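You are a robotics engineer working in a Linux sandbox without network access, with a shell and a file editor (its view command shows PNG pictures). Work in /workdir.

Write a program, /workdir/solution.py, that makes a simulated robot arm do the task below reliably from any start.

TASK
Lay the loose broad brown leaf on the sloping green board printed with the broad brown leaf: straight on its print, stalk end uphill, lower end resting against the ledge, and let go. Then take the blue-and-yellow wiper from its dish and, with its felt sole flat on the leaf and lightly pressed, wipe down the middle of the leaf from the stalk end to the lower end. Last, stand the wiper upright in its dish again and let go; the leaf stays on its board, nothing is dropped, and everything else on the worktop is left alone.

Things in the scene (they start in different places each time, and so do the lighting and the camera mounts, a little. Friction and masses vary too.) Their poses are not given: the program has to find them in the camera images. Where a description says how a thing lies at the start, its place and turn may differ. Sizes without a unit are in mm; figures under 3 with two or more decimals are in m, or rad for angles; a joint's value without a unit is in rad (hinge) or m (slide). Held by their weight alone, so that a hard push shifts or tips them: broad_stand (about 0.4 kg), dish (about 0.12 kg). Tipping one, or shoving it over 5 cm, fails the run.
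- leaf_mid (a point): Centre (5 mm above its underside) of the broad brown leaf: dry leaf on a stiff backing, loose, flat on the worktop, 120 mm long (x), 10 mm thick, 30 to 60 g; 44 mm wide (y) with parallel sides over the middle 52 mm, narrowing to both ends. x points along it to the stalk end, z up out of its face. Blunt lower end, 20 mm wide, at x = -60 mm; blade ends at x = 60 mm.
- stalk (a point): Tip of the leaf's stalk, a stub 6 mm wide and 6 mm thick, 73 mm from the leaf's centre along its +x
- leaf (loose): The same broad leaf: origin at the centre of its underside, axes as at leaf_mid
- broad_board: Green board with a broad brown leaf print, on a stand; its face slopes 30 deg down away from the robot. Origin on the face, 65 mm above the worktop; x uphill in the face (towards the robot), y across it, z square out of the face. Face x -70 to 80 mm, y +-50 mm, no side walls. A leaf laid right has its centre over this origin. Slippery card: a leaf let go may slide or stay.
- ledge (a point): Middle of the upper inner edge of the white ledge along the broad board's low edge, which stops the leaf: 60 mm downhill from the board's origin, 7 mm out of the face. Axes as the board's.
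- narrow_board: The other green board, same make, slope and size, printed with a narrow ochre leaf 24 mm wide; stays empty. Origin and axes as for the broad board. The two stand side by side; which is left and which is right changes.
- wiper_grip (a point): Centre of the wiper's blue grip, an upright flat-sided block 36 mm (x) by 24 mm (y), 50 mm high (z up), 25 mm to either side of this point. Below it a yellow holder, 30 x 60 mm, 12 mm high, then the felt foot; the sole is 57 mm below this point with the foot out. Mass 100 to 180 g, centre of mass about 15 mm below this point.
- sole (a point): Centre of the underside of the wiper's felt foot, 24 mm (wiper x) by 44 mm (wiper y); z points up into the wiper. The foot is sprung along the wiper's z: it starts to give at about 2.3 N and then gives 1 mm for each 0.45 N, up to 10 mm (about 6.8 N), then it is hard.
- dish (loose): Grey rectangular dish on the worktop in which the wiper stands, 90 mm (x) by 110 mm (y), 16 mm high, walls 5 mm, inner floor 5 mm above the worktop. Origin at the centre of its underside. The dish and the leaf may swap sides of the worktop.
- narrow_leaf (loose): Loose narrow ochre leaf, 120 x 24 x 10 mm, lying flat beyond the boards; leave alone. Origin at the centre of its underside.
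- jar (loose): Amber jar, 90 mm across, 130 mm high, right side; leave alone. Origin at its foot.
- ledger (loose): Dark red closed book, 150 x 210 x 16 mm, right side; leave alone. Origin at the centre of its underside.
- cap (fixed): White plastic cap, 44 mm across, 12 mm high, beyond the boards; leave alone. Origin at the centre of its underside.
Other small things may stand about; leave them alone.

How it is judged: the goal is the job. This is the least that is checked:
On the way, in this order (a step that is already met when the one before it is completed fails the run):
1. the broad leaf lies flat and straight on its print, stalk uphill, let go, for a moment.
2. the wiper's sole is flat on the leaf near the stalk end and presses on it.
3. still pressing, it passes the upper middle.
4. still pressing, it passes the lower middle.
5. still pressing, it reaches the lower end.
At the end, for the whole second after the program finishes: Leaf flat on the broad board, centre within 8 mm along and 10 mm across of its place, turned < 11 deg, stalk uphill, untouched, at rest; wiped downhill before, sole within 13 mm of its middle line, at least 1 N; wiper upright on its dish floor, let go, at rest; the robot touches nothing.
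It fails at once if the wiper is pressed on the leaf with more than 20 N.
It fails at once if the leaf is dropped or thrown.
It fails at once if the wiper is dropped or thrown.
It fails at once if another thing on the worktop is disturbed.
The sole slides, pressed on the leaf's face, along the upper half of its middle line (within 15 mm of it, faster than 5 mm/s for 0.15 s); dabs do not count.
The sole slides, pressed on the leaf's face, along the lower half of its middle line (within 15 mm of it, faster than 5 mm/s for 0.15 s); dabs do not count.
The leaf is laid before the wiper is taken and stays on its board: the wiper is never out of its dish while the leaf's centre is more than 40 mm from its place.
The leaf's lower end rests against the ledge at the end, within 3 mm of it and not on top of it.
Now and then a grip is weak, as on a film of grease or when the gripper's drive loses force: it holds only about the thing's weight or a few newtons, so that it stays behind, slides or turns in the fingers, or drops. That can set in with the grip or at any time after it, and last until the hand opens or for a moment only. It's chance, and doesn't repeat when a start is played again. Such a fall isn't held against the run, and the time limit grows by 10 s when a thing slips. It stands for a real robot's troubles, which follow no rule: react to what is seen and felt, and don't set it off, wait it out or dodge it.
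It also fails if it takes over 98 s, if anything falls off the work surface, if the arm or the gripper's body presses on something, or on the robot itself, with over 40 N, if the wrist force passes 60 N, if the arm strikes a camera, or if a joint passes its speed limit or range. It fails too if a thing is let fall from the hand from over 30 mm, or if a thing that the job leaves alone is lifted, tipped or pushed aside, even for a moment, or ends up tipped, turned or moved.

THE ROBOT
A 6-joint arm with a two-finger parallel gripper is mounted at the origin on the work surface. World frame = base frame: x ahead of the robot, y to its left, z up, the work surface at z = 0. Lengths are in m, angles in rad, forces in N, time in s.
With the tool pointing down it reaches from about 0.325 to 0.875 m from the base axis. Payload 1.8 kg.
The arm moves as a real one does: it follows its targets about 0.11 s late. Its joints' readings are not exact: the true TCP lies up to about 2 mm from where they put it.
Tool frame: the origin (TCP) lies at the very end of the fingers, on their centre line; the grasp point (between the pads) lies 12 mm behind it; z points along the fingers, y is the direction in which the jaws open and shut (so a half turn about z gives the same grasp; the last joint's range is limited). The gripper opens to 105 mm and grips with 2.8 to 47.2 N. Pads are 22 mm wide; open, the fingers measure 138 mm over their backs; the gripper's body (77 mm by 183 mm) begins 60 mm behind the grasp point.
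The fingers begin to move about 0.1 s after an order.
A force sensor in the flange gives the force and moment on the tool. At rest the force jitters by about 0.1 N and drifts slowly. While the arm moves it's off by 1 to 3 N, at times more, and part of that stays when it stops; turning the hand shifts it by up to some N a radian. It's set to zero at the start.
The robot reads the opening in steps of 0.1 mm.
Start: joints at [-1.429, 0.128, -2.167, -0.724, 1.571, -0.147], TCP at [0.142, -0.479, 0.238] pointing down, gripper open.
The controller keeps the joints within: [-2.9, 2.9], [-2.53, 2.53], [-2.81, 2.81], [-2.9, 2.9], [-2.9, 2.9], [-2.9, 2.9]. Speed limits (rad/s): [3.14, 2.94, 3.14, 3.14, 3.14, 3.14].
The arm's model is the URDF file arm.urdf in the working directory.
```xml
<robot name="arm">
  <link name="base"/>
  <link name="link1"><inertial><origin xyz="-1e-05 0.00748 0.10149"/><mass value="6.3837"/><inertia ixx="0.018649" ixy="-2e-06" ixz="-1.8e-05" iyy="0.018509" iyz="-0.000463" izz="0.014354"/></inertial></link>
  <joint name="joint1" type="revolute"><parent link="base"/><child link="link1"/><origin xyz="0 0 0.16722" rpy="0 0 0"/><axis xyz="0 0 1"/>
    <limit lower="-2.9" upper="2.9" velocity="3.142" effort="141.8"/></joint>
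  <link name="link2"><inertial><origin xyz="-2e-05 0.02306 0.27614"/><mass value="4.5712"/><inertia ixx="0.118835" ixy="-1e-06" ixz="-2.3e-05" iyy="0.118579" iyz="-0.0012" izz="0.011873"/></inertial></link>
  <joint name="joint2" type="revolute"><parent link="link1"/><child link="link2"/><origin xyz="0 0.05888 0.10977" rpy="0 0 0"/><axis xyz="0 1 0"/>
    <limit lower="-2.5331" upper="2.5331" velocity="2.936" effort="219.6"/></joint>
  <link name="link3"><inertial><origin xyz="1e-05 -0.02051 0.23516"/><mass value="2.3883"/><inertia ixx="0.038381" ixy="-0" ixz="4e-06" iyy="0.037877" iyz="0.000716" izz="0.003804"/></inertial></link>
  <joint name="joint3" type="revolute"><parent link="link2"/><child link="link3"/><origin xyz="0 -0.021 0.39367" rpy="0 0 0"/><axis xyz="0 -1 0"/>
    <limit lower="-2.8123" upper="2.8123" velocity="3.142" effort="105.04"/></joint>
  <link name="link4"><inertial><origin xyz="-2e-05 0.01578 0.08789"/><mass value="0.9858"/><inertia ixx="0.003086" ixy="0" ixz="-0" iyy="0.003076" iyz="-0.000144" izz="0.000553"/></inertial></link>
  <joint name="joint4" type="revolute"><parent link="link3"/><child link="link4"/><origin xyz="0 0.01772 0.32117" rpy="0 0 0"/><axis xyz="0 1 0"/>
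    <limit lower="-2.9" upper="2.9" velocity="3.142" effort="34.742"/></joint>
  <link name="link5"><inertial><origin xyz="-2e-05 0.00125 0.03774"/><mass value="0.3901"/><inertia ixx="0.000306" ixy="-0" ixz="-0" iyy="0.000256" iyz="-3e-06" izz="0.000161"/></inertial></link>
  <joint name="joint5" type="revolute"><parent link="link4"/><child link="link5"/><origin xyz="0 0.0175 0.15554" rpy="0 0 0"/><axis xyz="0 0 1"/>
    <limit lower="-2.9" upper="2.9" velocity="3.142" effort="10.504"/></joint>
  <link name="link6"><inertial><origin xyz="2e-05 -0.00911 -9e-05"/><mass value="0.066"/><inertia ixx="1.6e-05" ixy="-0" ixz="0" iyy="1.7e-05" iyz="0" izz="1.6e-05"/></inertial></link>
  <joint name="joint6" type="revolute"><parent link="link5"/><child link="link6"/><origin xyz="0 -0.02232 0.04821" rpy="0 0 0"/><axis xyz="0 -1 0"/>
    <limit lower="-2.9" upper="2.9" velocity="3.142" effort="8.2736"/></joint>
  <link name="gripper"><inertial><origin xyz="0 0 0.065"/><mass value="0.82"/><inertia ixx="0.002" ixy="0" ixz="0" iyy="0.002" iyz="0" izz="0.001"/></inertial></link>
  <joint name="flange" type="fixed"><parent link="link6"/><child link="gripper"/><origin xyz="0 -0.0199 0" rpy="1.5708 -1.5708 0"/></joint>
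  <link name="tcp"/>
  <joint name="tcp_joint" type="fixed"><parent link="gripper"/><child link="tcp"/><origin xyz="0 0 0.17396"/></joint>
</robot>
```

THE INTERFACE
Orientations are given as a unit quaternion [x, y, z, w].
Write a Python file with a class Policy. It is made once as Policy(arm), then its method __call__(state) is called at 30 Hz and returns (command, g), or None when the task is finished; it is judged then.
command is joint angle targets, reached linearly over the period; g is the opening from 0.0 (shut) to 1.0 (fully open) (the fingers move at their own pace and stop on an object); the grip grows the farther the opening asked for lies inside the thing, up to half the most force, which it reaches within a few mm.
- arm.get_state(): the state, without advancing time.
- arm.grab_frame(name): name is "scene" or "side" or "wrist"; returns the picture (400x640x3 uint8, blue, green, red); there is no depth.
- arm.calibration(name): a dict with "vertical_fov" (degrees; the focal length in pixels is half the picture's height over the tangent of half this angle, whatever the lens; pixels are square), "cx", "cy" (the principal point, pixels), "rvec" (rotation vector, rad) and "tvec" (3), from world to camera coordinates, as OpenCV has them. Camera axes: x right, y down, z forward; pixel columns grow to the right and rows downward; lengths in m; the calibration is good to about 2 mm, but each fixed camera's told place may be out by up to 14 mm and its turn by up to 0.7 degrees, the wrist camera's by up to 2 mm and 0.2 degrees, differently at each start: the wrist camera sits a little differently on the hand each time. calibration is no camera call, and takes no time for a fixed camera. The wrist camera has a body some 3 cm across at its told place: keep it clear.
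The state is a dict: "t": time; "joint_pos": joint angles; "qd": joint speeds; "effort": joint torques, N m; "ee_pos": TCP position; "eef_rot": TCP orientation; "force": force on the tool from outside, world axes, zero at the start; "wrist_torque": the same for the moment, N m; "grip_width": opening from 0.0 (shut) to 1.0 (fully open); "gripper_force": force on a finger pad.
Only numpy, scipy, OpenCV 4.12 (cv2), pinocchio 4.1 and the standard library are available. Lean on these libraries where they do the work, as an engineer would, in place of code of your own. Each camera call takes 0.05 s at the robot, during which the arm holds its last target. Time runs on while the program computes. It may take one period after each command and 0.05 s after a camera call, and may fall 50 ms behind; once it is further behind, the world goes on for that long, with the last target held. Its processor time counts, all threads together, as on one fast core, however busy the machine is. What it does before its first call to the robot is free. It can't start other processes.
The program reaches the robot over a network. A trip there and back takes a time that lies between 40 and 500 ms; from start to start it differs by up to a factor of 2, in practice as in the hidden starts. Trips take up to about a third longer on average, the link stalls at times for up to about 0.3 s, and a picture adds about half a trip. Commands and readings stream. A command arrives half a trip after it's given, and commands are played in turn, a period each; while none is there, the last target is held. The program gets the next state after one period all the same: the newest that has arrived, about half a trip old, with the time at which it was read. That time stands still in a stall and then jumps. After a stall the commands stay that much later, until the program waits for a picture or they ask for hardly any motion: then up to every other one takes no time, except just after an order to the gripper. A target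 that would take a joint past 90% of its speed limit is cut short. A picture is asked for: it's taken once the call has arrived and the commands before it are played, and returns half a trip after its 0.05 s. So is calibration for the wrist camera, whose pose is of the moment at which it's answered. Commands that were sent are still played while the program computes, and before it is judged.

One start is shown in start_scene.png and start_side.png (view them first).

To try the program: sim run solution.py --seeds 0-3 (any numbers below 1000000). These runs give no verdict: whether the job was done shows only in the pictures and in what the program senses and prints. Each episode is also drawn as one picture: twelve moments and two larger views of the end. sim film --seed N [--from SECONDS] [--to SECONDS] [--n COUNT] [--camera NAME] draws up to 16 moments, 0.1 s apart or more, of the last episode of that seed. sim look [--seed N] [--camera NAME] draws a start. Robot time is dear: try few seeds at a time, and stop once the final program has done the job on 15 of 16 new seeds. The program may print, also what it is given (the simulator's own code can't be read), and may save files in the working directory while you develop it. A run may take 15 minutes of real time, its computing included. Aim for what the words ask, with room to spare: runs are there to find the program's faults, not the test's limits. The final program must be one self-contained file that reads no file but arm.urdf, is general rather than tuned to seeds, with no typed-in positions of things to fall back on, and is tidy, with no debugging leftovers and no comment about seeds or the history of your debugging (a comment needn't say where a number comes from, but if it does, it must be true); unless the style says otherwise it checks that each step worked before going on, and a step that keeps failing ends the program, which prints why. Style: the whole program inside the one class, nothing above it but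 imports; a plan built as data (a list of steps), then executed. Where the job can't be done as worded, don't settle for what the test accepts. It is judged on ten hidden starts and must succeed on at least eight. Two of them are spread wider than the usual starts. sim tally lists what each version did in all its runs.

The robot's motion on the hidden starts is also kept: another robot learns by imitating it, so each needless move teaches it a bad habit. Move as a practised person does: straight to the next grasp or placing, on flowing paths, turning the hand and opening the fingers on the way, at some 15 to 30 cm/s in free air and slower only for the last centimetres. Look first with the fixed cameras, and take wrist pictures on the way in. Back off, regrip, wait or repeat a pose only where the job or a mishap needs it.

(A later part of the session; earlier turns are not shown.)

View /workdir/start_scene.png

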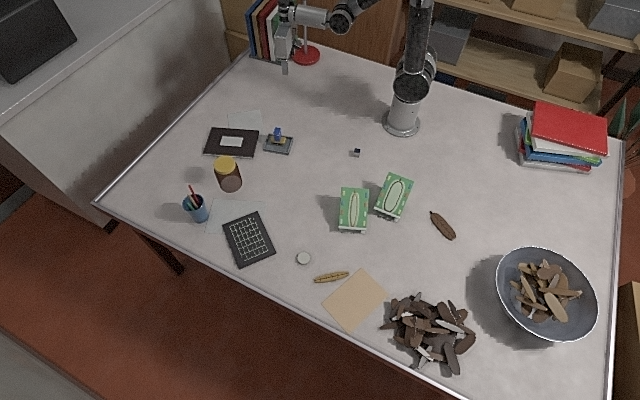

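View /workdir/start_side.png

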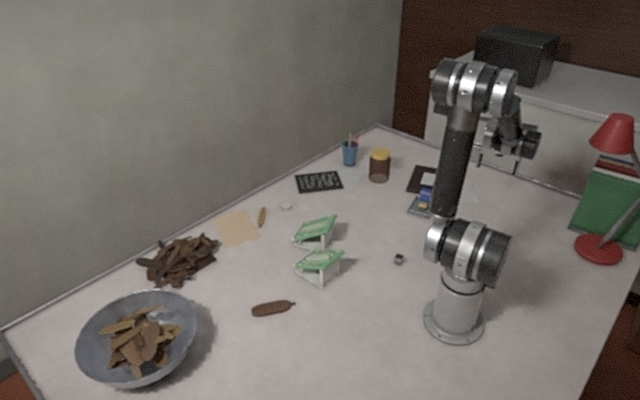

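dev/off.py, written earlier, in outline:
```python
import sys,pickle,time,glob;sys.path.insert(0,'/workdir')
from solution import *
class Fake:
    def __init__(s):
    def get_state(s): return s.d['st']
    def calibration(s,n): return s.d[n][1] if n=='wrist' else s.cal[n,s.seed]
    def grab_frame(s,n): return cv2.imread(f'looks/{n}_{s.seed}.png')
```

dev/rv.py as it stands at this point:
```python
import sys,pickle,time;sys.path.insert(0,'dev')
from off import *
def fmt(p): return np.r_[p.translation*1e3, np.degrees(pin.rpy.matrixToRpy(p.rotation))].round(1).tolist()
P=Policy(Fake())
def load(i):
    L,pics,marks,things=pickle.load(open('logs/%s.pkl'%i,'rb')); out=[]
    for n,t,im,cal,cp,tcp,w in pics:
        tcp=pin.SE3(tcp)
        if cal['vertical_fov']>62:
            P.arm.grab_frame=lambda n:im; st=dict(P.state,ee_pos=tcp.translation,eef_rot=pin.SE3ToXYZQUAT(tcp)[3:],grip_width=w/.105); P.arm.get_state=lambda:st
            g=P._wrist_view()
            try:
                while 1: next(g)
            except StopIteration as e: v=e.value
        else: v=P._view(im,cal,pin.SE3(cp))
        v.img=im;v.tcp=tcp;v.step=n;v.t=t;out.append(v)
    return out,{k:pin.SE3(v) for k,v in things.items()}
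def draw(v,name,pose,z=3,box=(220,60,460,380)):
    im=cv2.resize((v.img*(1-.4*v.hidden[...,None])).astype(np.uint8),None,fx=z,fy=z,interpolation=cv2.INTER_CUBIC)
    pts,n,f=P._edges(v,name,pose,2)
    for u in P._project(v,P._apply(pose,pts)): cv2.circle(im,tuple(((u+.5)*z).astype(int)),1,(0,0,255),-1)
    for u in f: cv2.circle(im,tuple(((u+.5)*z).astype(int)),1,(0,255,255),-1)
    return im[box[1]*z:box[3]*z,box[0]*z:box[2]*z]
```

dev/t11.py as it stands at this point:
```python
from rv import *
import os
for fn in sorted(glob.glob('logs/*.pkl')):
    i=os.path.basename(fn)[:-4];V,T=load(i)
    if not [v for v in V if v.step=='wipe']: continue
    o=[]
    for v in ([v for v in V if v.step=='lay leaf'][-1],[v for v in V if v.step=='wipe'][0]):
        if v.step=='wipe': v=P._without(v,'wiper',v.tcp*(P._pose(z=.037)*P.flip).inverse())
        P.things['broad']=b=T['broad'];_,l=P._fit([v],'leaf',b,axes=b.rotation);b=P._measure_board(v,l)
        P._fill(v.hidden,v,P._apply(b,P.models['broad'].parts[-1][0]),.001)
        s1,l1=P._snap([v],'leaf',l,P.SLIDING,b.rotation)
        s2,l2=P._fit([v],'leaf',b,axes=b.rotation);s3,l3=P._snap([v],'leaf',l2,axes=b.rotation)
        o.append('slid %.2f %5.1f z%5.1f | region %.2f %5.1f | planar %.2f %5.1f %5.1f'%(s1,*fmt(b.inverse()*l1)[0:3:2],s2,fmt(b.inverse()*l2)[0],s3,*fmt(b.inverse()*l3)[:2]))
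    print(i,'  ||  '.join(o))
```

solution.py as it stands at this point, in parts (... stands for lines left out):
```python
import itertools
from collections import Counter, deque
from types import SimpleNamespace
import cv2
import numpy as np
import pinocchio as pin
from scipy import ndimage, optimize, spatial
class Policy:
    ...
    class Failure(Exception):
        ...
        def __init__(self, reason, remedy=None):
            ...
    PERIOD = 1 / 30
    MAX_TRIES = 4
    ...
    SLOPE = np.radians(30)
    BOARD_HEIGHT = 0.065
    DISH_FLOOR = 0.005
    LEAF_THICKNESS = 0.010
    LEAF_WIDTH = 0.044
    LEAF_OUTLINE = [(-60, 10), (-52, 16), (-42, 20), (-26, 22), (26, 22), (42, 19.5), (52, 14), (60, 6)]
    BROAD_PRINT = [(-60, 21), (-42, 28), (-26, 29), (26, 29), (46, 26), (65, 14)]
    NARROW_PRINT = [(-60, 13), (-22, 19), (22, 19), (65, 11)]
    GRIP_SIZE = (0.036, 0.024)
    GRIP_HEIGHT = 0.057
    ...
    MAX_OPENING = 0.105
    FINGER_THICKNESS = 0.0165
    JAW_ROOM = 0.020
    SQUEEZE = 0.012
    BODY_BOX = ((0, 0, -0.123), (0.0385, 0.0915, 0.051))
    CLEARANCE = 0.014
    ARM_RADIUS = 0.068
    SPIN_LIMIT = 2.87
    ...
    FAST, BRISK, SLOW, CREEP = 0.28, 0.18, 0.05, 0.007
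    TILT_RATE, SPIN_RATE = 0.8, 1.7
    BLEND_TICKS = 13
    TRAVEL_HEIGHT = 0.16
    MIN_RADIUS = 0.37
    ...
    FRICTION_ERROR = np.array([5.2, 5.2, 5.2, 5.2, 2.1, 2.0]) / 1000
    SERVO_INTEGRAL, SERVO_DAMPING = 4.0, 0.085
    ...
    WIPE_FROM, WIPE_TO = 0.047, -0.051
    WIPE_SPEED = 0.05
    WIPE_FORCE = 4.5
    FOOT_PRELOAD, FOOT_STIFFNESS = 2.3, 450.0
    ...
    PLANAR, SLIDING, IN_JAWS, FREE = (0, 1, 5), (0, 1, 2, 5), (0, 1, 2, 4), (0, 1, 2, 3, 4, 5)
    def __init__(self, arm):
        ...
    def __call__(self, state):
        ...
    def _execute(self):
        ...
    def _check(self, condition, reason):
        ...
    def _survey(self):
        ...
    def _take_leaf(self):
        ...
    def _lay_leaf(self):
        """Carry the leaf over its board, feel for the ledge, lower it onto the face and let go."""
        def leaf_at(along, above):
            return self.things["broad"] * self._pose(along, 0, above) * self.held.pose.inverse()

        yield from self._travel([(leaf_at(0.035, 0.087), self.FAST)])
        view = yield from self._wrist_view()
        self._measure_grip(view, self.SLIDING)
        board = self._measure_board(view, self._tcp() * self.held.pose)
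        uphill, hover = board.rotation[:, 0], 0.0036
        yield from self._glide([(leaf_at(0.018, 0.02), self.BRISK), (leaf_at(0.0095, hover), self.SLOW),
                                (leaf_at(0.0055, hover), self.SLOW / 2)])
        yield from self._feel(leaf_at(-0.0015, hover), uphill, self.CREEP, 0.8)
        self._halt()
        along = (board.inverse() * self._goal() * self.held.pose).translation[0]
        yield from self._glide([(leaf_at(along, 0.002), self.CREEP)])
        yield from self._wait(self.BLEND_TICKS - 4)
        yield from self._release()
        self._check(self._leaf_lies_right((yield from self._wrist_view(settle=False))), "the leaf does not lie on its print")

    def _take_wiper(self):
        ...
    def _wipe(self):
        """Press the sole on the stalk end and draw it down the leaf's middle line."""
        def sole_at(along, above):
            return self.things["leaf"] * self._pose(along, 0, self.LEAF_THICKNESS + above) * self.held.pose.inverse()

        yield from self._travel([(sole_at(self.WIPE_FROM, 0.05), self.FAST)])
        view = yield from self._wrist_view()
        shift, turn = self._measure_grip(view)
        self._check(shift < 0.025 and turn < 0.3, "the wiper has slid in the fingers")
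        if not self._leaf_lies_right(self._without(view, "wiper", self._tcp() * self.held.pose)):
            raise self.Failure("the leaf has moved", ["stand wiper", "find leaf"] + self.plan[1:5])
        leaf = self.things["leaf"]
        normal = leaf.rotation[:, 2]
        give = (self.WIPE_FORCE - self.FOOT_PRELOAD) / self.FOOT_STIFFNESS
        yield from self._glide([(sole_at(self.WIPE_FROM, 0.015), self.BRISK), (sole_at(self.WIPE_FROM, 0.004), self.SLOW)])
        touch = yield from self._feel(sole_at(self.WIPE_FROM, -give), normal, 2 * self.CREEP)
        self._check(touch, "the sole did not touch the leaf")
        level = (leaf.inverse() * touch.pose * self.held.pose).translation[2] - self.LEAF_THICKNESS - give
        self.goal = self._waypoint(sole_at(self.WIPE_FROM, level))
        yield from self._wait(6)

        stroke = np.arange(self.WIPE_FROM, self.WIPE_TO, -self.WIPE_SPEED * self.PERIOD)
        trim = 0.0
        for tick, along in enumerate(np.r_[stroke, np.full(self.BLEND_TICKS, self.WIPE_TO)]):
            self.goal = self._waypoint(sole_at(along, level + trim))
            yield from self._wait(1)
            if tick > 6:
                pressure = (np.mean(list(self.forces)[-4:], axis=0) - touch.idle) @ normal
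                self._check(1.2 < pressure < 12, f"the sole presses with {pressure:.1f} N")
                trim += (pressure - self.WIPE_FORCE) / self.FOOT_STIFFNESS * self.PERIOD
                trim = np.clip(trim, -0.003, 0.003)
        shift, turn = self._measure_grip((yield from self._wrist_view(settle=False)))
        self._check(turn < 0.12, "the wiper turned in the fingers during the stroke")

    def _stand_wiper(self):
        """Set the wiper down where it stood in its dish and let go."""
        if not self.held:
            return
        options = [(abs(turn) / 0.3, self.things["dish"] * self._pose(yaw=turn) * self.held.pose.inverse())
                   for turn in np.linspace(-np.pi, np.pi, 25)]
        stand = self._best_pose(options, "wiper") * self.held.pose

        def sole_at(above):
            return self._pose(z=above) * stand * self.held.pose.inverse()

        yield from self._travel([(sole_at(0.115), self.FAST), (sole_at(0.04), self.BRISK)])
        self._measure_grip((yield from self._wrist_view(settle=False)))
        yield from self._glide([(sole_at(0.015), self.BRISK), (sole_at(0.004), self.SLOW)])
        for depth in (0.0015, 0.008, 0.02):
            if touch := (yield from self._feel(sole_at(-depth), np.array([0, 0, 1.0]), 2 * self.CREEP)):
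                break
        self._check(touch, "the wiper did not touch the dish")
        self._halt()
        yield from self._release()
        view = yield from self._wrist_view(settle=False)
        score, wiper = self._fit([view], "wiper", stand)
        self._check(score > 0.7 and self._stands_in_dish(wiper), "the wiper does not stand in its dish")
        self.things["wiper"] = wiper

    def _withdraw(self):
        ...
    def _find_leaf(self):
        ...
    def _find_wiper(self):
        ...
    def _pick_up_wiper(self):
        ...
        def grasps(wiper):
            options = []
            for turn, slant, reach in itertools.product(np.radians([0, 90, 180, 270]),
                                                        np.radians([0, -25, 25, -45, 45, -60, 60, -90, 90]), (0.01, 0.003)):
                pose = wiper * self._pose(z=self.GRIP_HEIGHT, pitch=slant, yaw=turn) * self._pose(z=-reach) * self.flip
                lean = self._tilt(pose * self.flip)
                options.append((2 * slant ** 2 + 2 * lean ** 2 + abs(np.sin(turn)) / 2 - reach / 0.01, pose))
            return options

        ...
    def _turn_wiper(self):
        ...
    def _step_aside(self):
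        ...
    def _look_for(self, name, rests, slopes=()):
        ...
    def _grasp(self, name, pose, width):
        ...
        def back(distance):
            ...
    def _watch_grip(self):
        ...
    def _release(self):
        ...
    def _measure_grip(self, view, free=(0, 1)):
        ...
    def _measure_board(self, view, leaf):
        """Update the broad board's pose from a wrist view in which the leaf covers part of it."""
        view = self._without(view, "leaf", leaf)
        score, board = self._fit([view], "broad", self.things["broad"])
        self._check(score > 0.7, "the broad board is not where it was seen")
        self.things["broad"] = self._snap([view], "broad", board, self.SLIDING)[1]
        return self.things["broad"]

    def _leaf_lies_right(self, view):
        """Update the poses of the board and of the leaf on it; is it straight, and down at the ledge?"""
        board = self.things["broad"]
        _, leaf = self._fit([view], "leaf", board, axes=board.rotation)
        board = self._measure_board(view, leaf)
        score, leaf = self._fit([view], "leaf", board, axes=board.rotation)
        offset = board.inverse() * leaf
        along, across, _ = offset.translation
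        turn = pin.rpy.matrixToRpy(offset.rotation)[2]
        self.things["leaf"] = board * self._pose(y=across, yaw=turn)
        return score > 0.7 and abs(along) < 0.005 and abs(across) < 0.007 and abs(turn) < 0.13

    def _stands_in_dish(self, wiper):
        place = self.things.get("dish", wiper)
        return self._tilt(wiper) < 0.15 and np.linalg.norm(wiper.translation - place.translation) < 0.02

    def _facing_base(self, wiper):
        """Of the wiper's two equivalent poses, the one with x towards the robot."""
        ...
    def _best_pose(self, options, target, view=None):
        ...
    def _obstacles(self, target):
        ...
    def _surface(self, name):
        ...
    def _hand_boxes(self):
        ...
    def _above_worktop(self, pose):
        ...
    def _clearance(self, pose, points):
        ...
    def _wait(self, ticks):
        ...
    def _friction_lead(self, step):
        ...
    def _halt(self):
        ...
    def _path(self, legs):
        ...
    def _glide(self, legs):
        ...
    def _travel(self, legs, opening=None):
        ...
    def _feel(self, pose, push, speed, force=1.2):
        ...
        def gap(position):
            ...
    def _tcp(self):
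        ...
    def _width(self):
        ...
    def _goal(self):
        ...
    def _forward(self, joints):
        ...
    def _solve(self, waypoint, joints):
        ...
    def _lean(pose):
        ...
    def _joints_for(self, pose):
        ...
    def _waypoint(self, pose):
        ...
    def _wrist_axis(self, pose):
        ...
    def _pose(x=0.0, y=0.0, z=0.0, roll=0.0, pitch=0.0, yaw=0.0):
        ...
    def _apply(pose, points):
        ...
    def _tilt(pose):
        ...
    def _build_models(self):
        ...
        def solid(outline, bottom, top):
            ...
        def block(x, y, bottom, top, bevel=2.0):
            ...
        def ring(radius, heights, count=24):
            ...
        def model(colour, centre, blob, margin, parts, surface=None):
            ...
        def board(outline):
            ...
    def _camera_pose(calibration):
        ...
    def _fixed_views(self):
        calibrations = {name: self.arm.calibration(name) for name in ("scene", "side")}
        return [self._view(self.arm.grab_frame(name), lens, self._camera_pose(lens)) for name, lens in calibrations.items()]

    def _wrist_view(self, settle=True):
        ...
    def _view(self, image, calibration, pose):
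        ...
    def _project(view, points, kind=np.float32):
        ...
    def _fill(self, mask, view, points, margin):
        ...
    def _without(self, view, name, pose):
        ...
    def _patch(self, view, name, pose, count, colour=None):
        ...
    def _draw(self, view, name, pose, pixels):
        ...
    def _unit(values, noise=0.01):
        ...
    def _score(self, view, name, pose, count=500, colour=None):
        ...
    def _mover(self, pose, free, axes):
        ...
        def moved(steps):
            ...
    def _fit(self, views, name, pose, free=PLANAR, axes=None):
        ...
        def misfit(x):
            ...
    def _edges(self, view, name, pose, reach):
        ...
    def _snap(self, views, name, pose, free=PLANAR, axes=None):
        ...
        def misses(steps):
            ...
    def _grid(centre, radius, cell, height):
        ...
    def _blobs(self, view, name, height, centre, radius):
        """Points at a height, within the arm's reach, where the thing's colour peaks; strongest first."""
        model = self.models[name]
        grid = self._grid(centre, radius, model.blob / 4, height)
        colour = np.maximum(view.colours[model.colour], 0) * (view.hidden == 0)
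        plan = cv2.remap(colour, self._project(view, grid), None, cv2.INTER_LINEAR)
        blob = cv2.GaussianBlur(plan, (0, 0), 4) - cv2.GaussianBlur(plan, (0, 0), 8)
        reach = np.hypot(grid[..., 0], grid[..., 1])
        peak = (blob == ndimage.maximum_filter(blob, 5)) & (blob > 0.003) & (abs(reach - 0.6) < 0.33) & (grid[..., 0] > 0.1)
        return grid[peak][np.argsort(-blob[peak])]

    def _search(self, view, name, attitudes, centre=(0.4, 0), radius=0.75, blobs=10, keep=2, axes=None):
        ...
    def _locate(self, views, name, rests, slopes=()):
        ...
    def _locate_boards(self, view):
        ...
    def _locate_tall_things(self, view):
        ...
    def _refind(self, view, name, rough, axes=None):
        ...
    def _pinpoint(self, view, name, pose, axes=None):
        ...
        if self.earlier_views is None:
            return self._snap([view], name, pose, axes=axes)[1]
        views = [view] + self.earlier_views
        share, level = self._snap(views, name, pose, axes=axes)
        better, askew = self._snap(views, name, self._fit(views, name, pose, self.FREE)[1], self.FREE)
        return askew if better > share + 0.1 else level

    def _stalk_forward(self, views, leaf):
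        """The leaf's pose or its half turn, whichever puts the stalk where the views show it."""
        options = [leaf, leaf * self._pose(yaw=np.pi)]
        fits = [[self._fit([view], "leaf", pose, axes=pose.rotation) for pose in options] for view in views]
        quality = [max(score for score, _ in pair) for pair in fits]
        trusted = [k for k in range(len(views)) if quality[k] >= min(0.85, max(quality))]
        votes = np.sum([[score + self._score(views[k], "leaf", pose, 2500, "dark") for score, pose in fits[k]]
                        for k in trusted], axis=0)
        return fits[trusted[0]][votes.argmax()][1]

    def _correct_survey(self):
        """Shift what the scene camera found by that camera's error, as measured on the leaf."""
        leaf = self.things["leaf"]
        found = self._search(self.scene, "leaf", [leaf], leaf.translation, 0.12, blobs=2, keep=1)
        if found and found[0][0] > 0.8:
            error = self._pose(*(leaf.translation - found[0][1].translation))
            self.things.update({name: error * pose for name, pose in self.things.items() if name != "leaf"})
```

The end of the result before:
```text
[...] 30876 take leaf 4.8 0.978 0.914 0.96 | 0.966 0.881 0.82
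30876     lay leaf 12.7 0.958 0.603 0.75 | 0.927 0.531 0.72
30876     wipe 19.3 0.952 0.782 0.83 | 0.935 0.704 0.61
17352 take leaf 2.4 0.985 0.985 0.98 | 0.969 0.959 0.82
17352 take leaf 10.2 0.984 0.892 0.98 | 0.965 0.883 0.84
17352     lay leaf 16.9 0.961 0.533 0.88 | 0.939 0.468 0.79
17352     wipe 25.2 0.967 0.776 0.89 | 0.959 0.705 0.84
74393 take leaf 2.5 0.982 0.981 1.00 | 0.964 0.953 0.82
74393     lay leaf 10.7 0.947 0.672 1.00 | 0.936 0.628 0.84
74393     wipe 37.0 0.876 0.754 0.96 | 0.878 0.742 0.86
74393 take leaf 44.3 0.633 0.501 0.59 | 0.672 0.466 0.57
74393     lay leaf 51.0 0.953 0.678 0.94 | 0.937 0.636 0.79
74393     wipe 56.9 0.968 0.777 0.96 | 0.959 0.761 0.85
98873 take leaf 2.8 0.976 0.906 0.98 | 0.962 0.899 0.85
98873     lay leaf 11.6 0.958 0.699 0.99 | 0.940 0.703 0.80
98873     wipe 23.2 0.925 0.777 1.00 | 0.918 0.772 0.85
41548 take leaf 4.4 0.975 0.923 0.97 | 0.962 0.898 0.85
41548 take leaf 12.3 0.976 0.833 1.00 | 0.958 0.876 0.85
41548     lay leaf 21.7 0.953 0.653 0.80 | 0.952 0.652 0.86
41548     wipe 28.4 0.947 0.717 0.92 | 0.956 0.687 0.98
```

```bash
cd /workdir && cat > dev/stalk2.py <<'E'
import sys;sys.path.insert(0,'dev')
from off import *
A=Fake();R=[]
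for s in range(60):
    A.seed=s;P=Policy(A);list(P._survey());l=P.things['leaf'];row=[]
    for v in P._fixed_views():
        o=[]
        for p in (l,l*P._pose(yaw=np.pi)):
            sc,q=P._fit([v],'leaf',p);o.append((sc,P._score(v,'leaf',q,2500,'dark'),P._snap([v],'leaf',q)[0]))
        o=np.array(o);row.append(np.r_[o[:,0].max(),o[0]-o[1]])
    R.append(row)
R=np.array(R);np.save('dev/stalk.npy',R)
tr=R[:,:,0]>=np.minimum(.85,R[:,:,0].max(1))[:,None]
D=(R[:,:,1:]*tr[...,None]).sum(1)
for w in [(1,1,0),(1,0,0),(0,1,0),(0,0,1),(1,1,.1),(1,.5,.1),(1,.5,.2),(1,1,.3),(1,0,.2),(1,.3,.1)]:
    x=D@w;print(w,(x>0).sum(),'%.2f'%(x.mean()/x.std()),np.sort(x)[:4].round(3))
E
python dev/stalk2.py
```

```text
(1, 1, 0) 60 2.73 [0.017 0.017 0.019 0.02 ]
(1, 0, 0) 60 1.66 [0.002 0.003 0.004 0.004]
(0, 1, 0) 60 2.91 [0.013 0.013 0.014 0.016]
(0, 0, 1) 34 0.79 [-0.05 -0.05 -0.05 -0.05]
(1, 1, 0.1) 60 2.38 [0.012 0.019 0.02  0.02 ]
(1, 0.5, 0.1) 60 2.11 [0.006 0.012 0.012 0.012]
(1, 0.5, 0.2) 60 1.73 [0.001 0.007 0.012 0.012]
(1, 1, 0.3) 60 1.79 [0.002 0.011 0.019 0.02 ]
(1, 0, 0.2) 56 1.23 [-0.006 -0.002 -0.001 -0.001]
(1, 0.3, 0.1) 60 1.93 [0.003 0.008 0.009 0.009]
```

```bash
cd /workdir && python - <<'E'
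s=open('solution.py').read()
old=s[s.index('    def _stalk_forward'):s.index('    def _correct_survey')]
new='''    def _stalk_forward(self, views, leaf):
        """The leaf's pose or its half turn, whichever puts the stalk where the views show it."""
        def detail(view, pose):
            """From near by the outline tells the ends apart; from afar only the stalk's darkness does."""
            if np.linalg.norm(view.pose.translation - pose.translation) < 0.5:
                return 0.2 * self._snap([view], "leaf", pose, axes=pose.rotation)[0]
            return self._score(view, "leaf", pose, 2500, "dark")

        options = [leaf, leaf * self._pose(yaw=np.pi)]
        fits = [[self._fit([view], "leaf", pose, axes=pose.rotation) for pose in options] for view in views]
        quality = [max(score for score, _ in pair) for pair in fits]
        trusted = [k for k in range(len(views)) if quality[k] >= min(0.85, max(quality))]
        votes = np.sum([[score + detail(views[k], pose) for score, pose in fits[k]] for k in trusted], axis=0)
        return fits[trusted[0]][votes.argmax()][1]

'''
s=s.replace(old,new)
old=s[s.index('    def _leaf_lies_right'):s.index('    def _stands_in_dish')]
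new='''    def _leaf_lies_right(self, view):
        """Update the poses of the board and of the leaf on it; is it straight, and down at the ledge?"""
        board = self.things["broad"]
        _, leaf = self._fit([view], "leaf", board, axes=board.rotation)
        board = self._measure_board(view, leaf)
        score, leaf = self._fit([view], "leaf", board, axes=board.rotation)
        offset = board.inverse() * leaf
        along, across, _ = offset.translation
        turn = pin.rpy.matrixToRpy(offset.rotation)[2]
        self.things["leaf"] = board * self._pose(y=across, yaw=turn)
        return score > 0.7 and abs(along) < 0.005 and abs(across) < 0.007 and abs(turn) < 0.13

'''
s=s.replace('''        self._check(self._leaf_lies_right((yield from self._wrist_view(settle=False))), "the leaf does not lie on its print")
''','''        view = yield from self._wrist_view(settle=False)
        self._check(self._leaf_lies_right(view), "the leaf does not lie on its print")
        leaf = self._stalk_forward([view], self.things["leaf"])
        self._check(leaf.rotation[:, 0] @ uphill > 0, "the leaf's stalk points downhill")
''')
open('solution.py','w').write(s)
E
cat > dev/stalk3.py <<'E'
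import sys;sys.path.insert(0,'dev')
from rv import *
import glob,os
for fn in sorted(glob.glob('logs/*.pkl'),key=os.path.getmtime):
    i=os.path.basename(fn)[:-4]
    V,T=load(i)
    for v in V:
        b=T['broad'];d=(b.inverse()*v.tcp).translation*1e3
        if v.step=='lay leaf' and d[2]<30:
            P.things=dict(T);t=time.process_time();ok=P._leaf_lies_right(v);t1=time.process_time();l=P._stalk_forward([v],P.things['leaf']);t2=time.process_time()
            o=[]
            for p in (P.things['leaf'],P.things['leaf']*P._pose(yaw=np.pi)):
                s,q=P._fit([v],'leaf',p,axes=p.rotation); o.append(s+.2*P._snap([v],'leaf',q,axes=b.rotation)[0])
            print(i,ok,l.rotation[:,0]@b.rotation[:,0]>0,'%.3f'%(o[0]-o[1]),'%.2f %.2f'%(t1-t,t2-t1))
E
python dev/stalk3.py
```

```text
67126 True True 0.048 0.06 0.04
85372 True True 0.033 0.04 0.04
79881 True True 0.062 0.06 0.03
57404 True True 0.039 0.04 0.03
53068 True True 0.041 0.04 0.04
98066 True True 0.045 0.07 0.04
97995 True True 0.032 0.07 0.05
29834 True True 0.055 0.05 0.05
30876 True True 0.020 0.05 0.03
17352 True True 0.039 0.06 0.04
74393 True True 0.052 0.06 0.05
74393 True True 0.054 0.04 0.03
98873 True True 0.037 0.06 0.03
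41548 True False -0.006 0.05 0.04
```

```bash
cd /workdir && awk 'length>120{print FILENAME":"NR": "length": "$0}' solution.py; python -m pyflakes solution.py 2>&1 | head; python - <<'E'
import re
s=open('/workdir/solution.py').read()
for n in set(re.findall(r'\b([A-Z][A-Z_]{2,})\b',s)):
    if len(re.findall(r'\b'+n+r'\b',s))<2: print('unused',n)
for n in re.findall(r'def (\w+)',s):
    if len(re.findall(r'\b'+n+r'\b',s))<2: print('unused',n)
E
```

```text
solution.py:235: 123:         yield from self._glide([(sole_at(self.WIPE_FROM, 0.015), self.BRISK), (sole_at(self.WIPE_FROM, 0.004), self.SLOW)])
solution.py:315: 124:                                                         np.radians([0, -25, 25, -45, 45, -60, 60, -90, 90]), (0.01, 0.003)):
solution.py:331: 121:         """Lay a wiper that is held square to its length down again, its grip towards where the hand has room to lean."""
solution.py:334: 126:         rest = self._pose(z=self.things["wiper"].translation[2] + 0.002) * pin.SE3(self.things["wiper"].rotation, np.zeros(3))
solution.py:346: 133:         yield from self._travel([(self._pose(z=0.15) * down, self.FAST), (self._pose(z=0.02) * down, self.BRISK), (down, self.SLOW)])
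solution.py:391: 123:         self._check(-0.003 < widths[-1] - width < 0.008, f"the fingers closed to {1000 * widths[-1]:.0f} mm on the {name}")
solution.py:392: 121:         self.held = SimpleNamespace(name=name, width=width, square=False, pose=self._tcp().inverse() * self.things[name])
solution.py:484: 123:             if axis is not None and min(axis[:, 2].min(), spatial.distance.cdist(axis, obstacles).min()) > self.ARM_RADIUS:
solution.py:498: 121:         return np.array([self.BODY_BOX, (self.camera_mount.translation, (0.02, 0.02, 0.02)), fingers]).transpose(1, 0, 2)
solution.py:517: 128:             yield self.joints + self._friction_lead(self.joints - before), float(np.clip(self.opening / self.MAX_OPENING, 0, 1))
solution.py:524: 122:         self.lead += (self.FRICTION_ERROR * self.direction - self.lead - self.wound_up) * self.PERIOD / self.SERVO_DAMPING
solution.py:546: 121:             duration = max(length / speed, np.linalg.norm(change[3:5]) / self.TILT_RATE, abs(change[5]) / self.SPIN_RATE)
solution.py:603: 121:         """Joints for a waypoint: TCP position, the fingers' lean from straight down as a rotation vector, last joint."""
solution.py:612: 125:             jacobian = pin.computeFrameJacobian(self.robot, self.robot_data, joints, self.tcp_frame, pin.LOCAL_WORLD_ALIGNED)
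solution.py:613: 125:             step = np.linalg.lstsq(np.vstack([jacobian[:3], -pin.skew(fingers) @ jacobian[3:]])[:, :5], error, rcond=1e-4)[0]
solution.py:675: 123:             return model("green", 0, 0.03, 0.012, [(solid([(-60, 50), (80, 50)], -4, 0), 1.0), (solid(outline, 0, 0), 0.3),
solution.py:695: 124:         return [self._view(self.arm.grab_frame(name), lens, self._camera_pose(lens)) for name, lens in calibrations.items()]
solution.py:854: 130:             return np.concatenate([((self._project(view, self._apply(moved(steps), points), float) - found) * normals).sum(axis=1)
solution.py:878: 124:         peak = (blob == ndimage.maximum_filter(blob, 5)) & (blob > 0.003) & (abs(reach - 0.6) < 0.33) & (grid[..., 0] > 0.1)
solution.py:889: 122:         return sorted((self._fit([view], name, pose, axes=axes) for _, pose in found[:keep]), key=lambda match: -match[0])
solution.py:899: 127:                 poses = [slope * self._pose(x, y) * turn for x in (-0.025, 0.01) for y in (-0.025, 0, 0.025) for turn in turns]
solution.py:900: 134:                 found.append(self._fit([view], name, max(poses, key=lambda pose: self._score(view, name, pose)), axes=slope.rotation))
solution.py:910: 128:         attitudes = [self._pose(z=self.BOARD_HEIGHT, pitch=-self.SLOPE, yaw=np.pi + turn) for turn in np.linspace(-0.6, 0.6, 5)]
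solution.py:939: 127:         attitudes = [pin.SE3(pin.exp3(up * turn) @ rough.rotation, rough.translation) for turn in np.arange(-4, 4) * np.pi / 8]
unused INTER_NEAREST
unused HOUGH_GRADIENT
unused TCP
unused LOCAL_WORLD_ALIGNED
unused INTER_CUBIC
unused __call__
```

```bash
cd /workdir && cp solution.py dev/before_tidy.py && python - <<'E'
s=open('solution.py').read()
def R(a,b):
    global s
    assert s.count(a)==1,(s.count(a),a); s=s.replace(a,b)
R('''self._glide([(sole_at(self.WIPE_FROM, 0.015), self.BRISK), (sole_at(self.WIPE_FROM, 0.004), self.SLOW)])''',
'''self._glide([(sole_at(self.WIPE_FROM, 0.015), self.BRISK),
                                (sole_at(self.WIPE_FROM, 0.004), self.SLOW)])''')
R('''        shift, turn = self._measure_grip((yield''','''        _, turn = self._measure_grip((yield''')
R('''            for turn, slant, reach in itertools.product(np.radians([0, 90, 180, 270]),
                                                        np.radians([0, -25, 25, -45, 45, -60, 60, -90, 90]), (0.01, 0.003)):
''','''            turns, slants = np.radians([0, 90, 180, 270]), np.radians([0, -25, 25, -45, 45, -60, 60, -90, 90])
            for turn, slant, reach in itertools.product(turns, slants, (0.01, 0.003)):
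''')
R('''Lay a wiper that is held square to its length down again, its grip towards where the hand has room to lean.''',
'''Lay a wiper held square to its length down again, its grip towards where the hand has room to lean.''')
R('''        rest = self._pose(z=self.things["wiper"].translation[2] + 0.002) * pin.SE3(self.things["wiper"].rotation, np.zeros(3))
''','''        fallen = self.things["wiper"]
        rest = pin.SE3(fallen.rotation, np.array([0, 0, fallen.translation[2] + 0.002]))
''')
R('''(self._pose(z=0.02) * down, self.BRISK), (down, self.SLOW)])''','''(self._pose(z=0.02) * down, self.BRISK),
                                 (down, self.SLOW)])''')
R('''        self._check(-0.003 < widths[-1] - width < 0.008, f"the fingers closed to {1000 * widths[-1]:.0f} mm on the {name}")
        self.held = SimpleNamespace(name=name, width=width, square=False, pose=self._tcp().inverse() * self.things[name])
''','''        closed = widths[-1]
        self._check(-0.003 < closed - width < 0.008, f"the fingers closed to {1000 * closed:.0f} mm on the {name}")
        in_hand = self._tcp().inverse() * self.things[name]
        self.held = SimpleNamespace(name=name, width=width, square=False, pose=in_hand)
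''')
R('''            if axis is not None and min(axis[:, 2].min(), spatial.distance.cdist(axis, obstacles).min()) > self.ARM_RADIUS:
''','''            if axis is None:
                continue
            if min(axis[:, 2].min(), spatial.distance.cdist(axis, obstacles).min()) > self.ARM_RADIUS:
''')
R('''        return np.array([self.BODY_BOX, (self.camera_mount.translation, (0.02, 0.02, 0.02)), fingers]).transpose(1, 0, 2)
''','''        camera = (self.camera_mount.translation, (0.02, 0.02, 0.02))
        return np.array([self.BODY_BOX, camera, fingers]).transpose(1, 0, 2)
''')
R('''            yield self.joints + self._friction_lead(self.joints - before), float(np.clip(self.opening / self.MAX_OPENING, 0, 1))
''','''            grip = float(np.clip(self.opening / self.MAX_OPENING, 0, 1))
            yield self.joints + self._friction_lead(self.joints - before), grip
''')
R('''        self.lead += (self.FRICTION_ERROR * self.direction - self.lead - self.wound_up) * self.PERIOD / self.SERVO_DAMPING
''','''        lacking = self.FRICTION_ERROR * self.direction - self.lead - self.wound_up
        self.lead += lacking * self.PERIOD / self.SERVO_DAMPING
''')
R('''np.linalg.norm(change[3:5]) / self.TILT_RATE, abs(change[5]) / self.SPIN_RATE)''','''np.hypot(*change[3:5]) / self.TILT_RATE, abs(change[5]) / self.SPIN_RATE)''')
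R('''Joints for a waypoint: TCP position, the fingers' lean from straight down as a rotation vector, last joint.''','''Joints for a waypoint: TCP position, the fingers' lean from straight down (rotation vector), last joint.''')
R('''            jacobian = pin.computeFrameJacobian(self.robot, self.robot_data, joints, self.tcp_frame, pin.LOCAL_WORLD_ALIGNED)
            step = np.linalg.lstsq(np.vstack([jacobian[:3], -pin.skew(fingers) @ jacobian[3:]])[:, :5], error, rcond=1e-4)[0]
''','''            jacobian = pin.computeFrameJacobian(self.robot, self.robot_data, joints, self.tcp_frame,
                                                pin.LOCAL_WORLD_ALIGNED)[:, :5]
            step = np.linalg.lstsq(np.vstack([jacobian[:3], -pin.skew(fingers) @ jacobian[3:]]), error, rcond=1e-4)[0]
''')
R('''            return model("green", 0, 0.03, 0.012, [(solid([(-60, 50), (80, 50)], -4, 0), 1.0), (solid(outline, 0, 0), 0.3),
                                                   (solid([(-67, 50), (-60, 50)], 0, 7), 0.0)], face)
''','''            card, ledge = solid([(-60, 50), (80, 50)], -4, 0), solid([(-67, 50), (-60, 50)], 0, 7)
            return model("green", 0, 0.03, 0.012, [(card, 1.0), (solid(outline, 0, 0), 0.3), (ledge, 0.0)], face)
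''')
R('''        calibrations = {name: self.arm.calibration(name) for name in ("scene", "side")}
        return [self._view(self.arm.grab_frame(name), lens, self._camera_pose(lens)) for name, lens in calibrations.items()]
''','''        lenses = {name: self.arm.calibration(name) for name in ("scene", "side")}
        return [self._view(self.arm.grab_frame(name), lens, self._camera_pose(lens)) for name, lens in lenses.items()]
''')
R('''            return np.concatenate([((self._project(view, self._apply(moved(steps), points), float) - found) * normals).sum(axis=1)
                                   for view, (points, normals, found) in edges])
''','''            trial = moved(steps)
            return np.concatenate([((self._project(view, self._apply(trial, points), float) - found) * normals).sum(1)
                                   for view, (points, normals, found) in edges])
''')
R('''        reach = np.hypot(grid[..., 0], grid[..., 1])
        peak = (blob == ndimage.maximum_filter(blob, 5)) & (blob > 0.003) & (abs(reach - 0.6) < 0.33) & (grid[..., 0] > 0.1)
''','''        in_reach = (abs(np.hypot(grid[..., 0], grid[..., 1]) - 0.6) < 0.33) & (grid[..., 0] > 0.1)
        peak = (blob == ndimage.maximum_filter(blob, 5)) & (blob > 0.003) & in_reach
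''')
R('''        return sorted((self._fit([view], name, pose, axes=axes) for _, pose in found[:keep]), key=lambda match: -match[0])
''','''        fits = [self._fit([view], name, pose, axes=axes) for _, pose in found[:keep]]
        return sorted(fits, key=lambda match: -match[0])
''')
R('''                poses = [slope * self._pose(x, y) * turn for x in (-0.025, 0.01) for y in (-0.025, 0, 0.025) for turn in turns]
                found.append(self._fit([view], name, max(poses, key=lambda pose: self._score(view, name, pose)), axes=slope.rotation))
''','''                poses = [slope * self._pose(x, y) * turn
                         for x, y, turn in itertools.product((-0.025, 0.01), (-0.025, 0, 0.025), turns)]
                start = max(poses, key=lambda pose: self._score(view, name, pose))
                found.append(self._fit([view], name, start, axes=slope.rotation))
''')
R('''yaw=np.pi + turn) for turn in np.linspace(-0.6, 0.6, 5)]''','''yaw=np.pi + turn)
                     for turn in np.linspace(-0.6, 0.6, 5)]''')
R('''rough.translation) for turn in np.arange(-4, 4) * np.pi / 8]''','''rough.translation)
                     for turn in np.arange(-4, 4) * np.pi / 8]''')
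open('solution.py','w').write(s)
E
awk 'length>120{print NR": "length}' solution.py; sim run solution.py --seeds 200-203
```

```text
seed 200: ran (30.43 s, 0.67 s of it while the program computed)
  peaks (forces smoothed over 0.04 s; joint_speed as a share of its limit): {'wrist_N': 13.57, 'joint_speed': 0.54}
  printed:
    28.8 s: done.
seed 201: ran (31.87 s, 0.7 s of it while the program computed)
  peaks (forces smoothed over 0.04 s; joint_speed as a share of its limit): {'wrist_N': 6.32, 'joint_speed': 0.54}
  printed:
    30.1 s: done.
seed 202: ran (31.49 s, 0.57 s of it while the program computed)
  peaks (forces smoothed over 0.04 s; joint_speed as a share of its limit): {'wrist_N': 10.0, 'joint_speed': 0.55}
  printed:
    29.7 s: done.
seed 203: ran (32.58 s, 0.72 s of it while the program computed)
  peaks (forces smoothed over 0.04 s; joint_speed as a share of its limit): {'wrist_N': 11.13, 'joint_speed': 0.46}
  printed:
    30.9 s: done.
seed 200 drawn, picture: /workdir/pics/film_27_200.png
seed 201 drawn, picture: /workdir/pics/film_27_201.png
seed 202 drawn, picture: /workdir/pics/film_27_202.png
seed 203 drawn, picture: /workdir/pics/film_27_203.png
4 run
```

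View /workdir/pics/film_27_200.png

```bash
cd /workdir && python -c "
import cv2;print(cv2.imread('pics/film_27_200.png').shape)"; sim film --help | head -30
```

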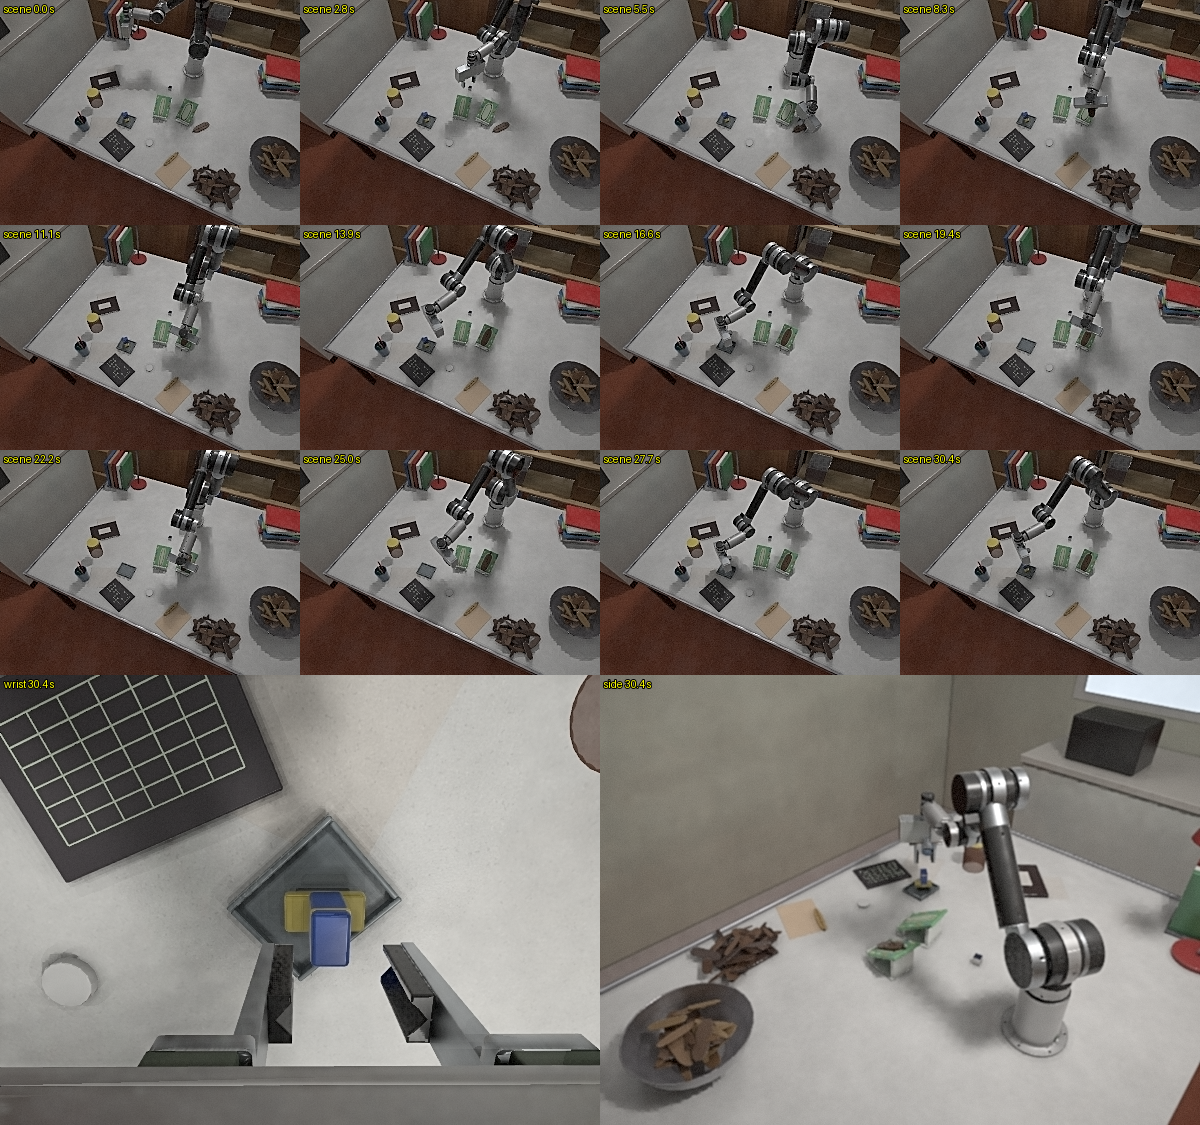

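```text
(1125, 1200, 3)
usage: sim film [-h] [--seed SEED] [--from START] [--to STOP] [--n N]
                [--camera CAMERA]

options:
  -h, --help       show this help message and exit
  --seed SEED
  --from START
  --to STOP
  --n N
  --camera CAMERA
```

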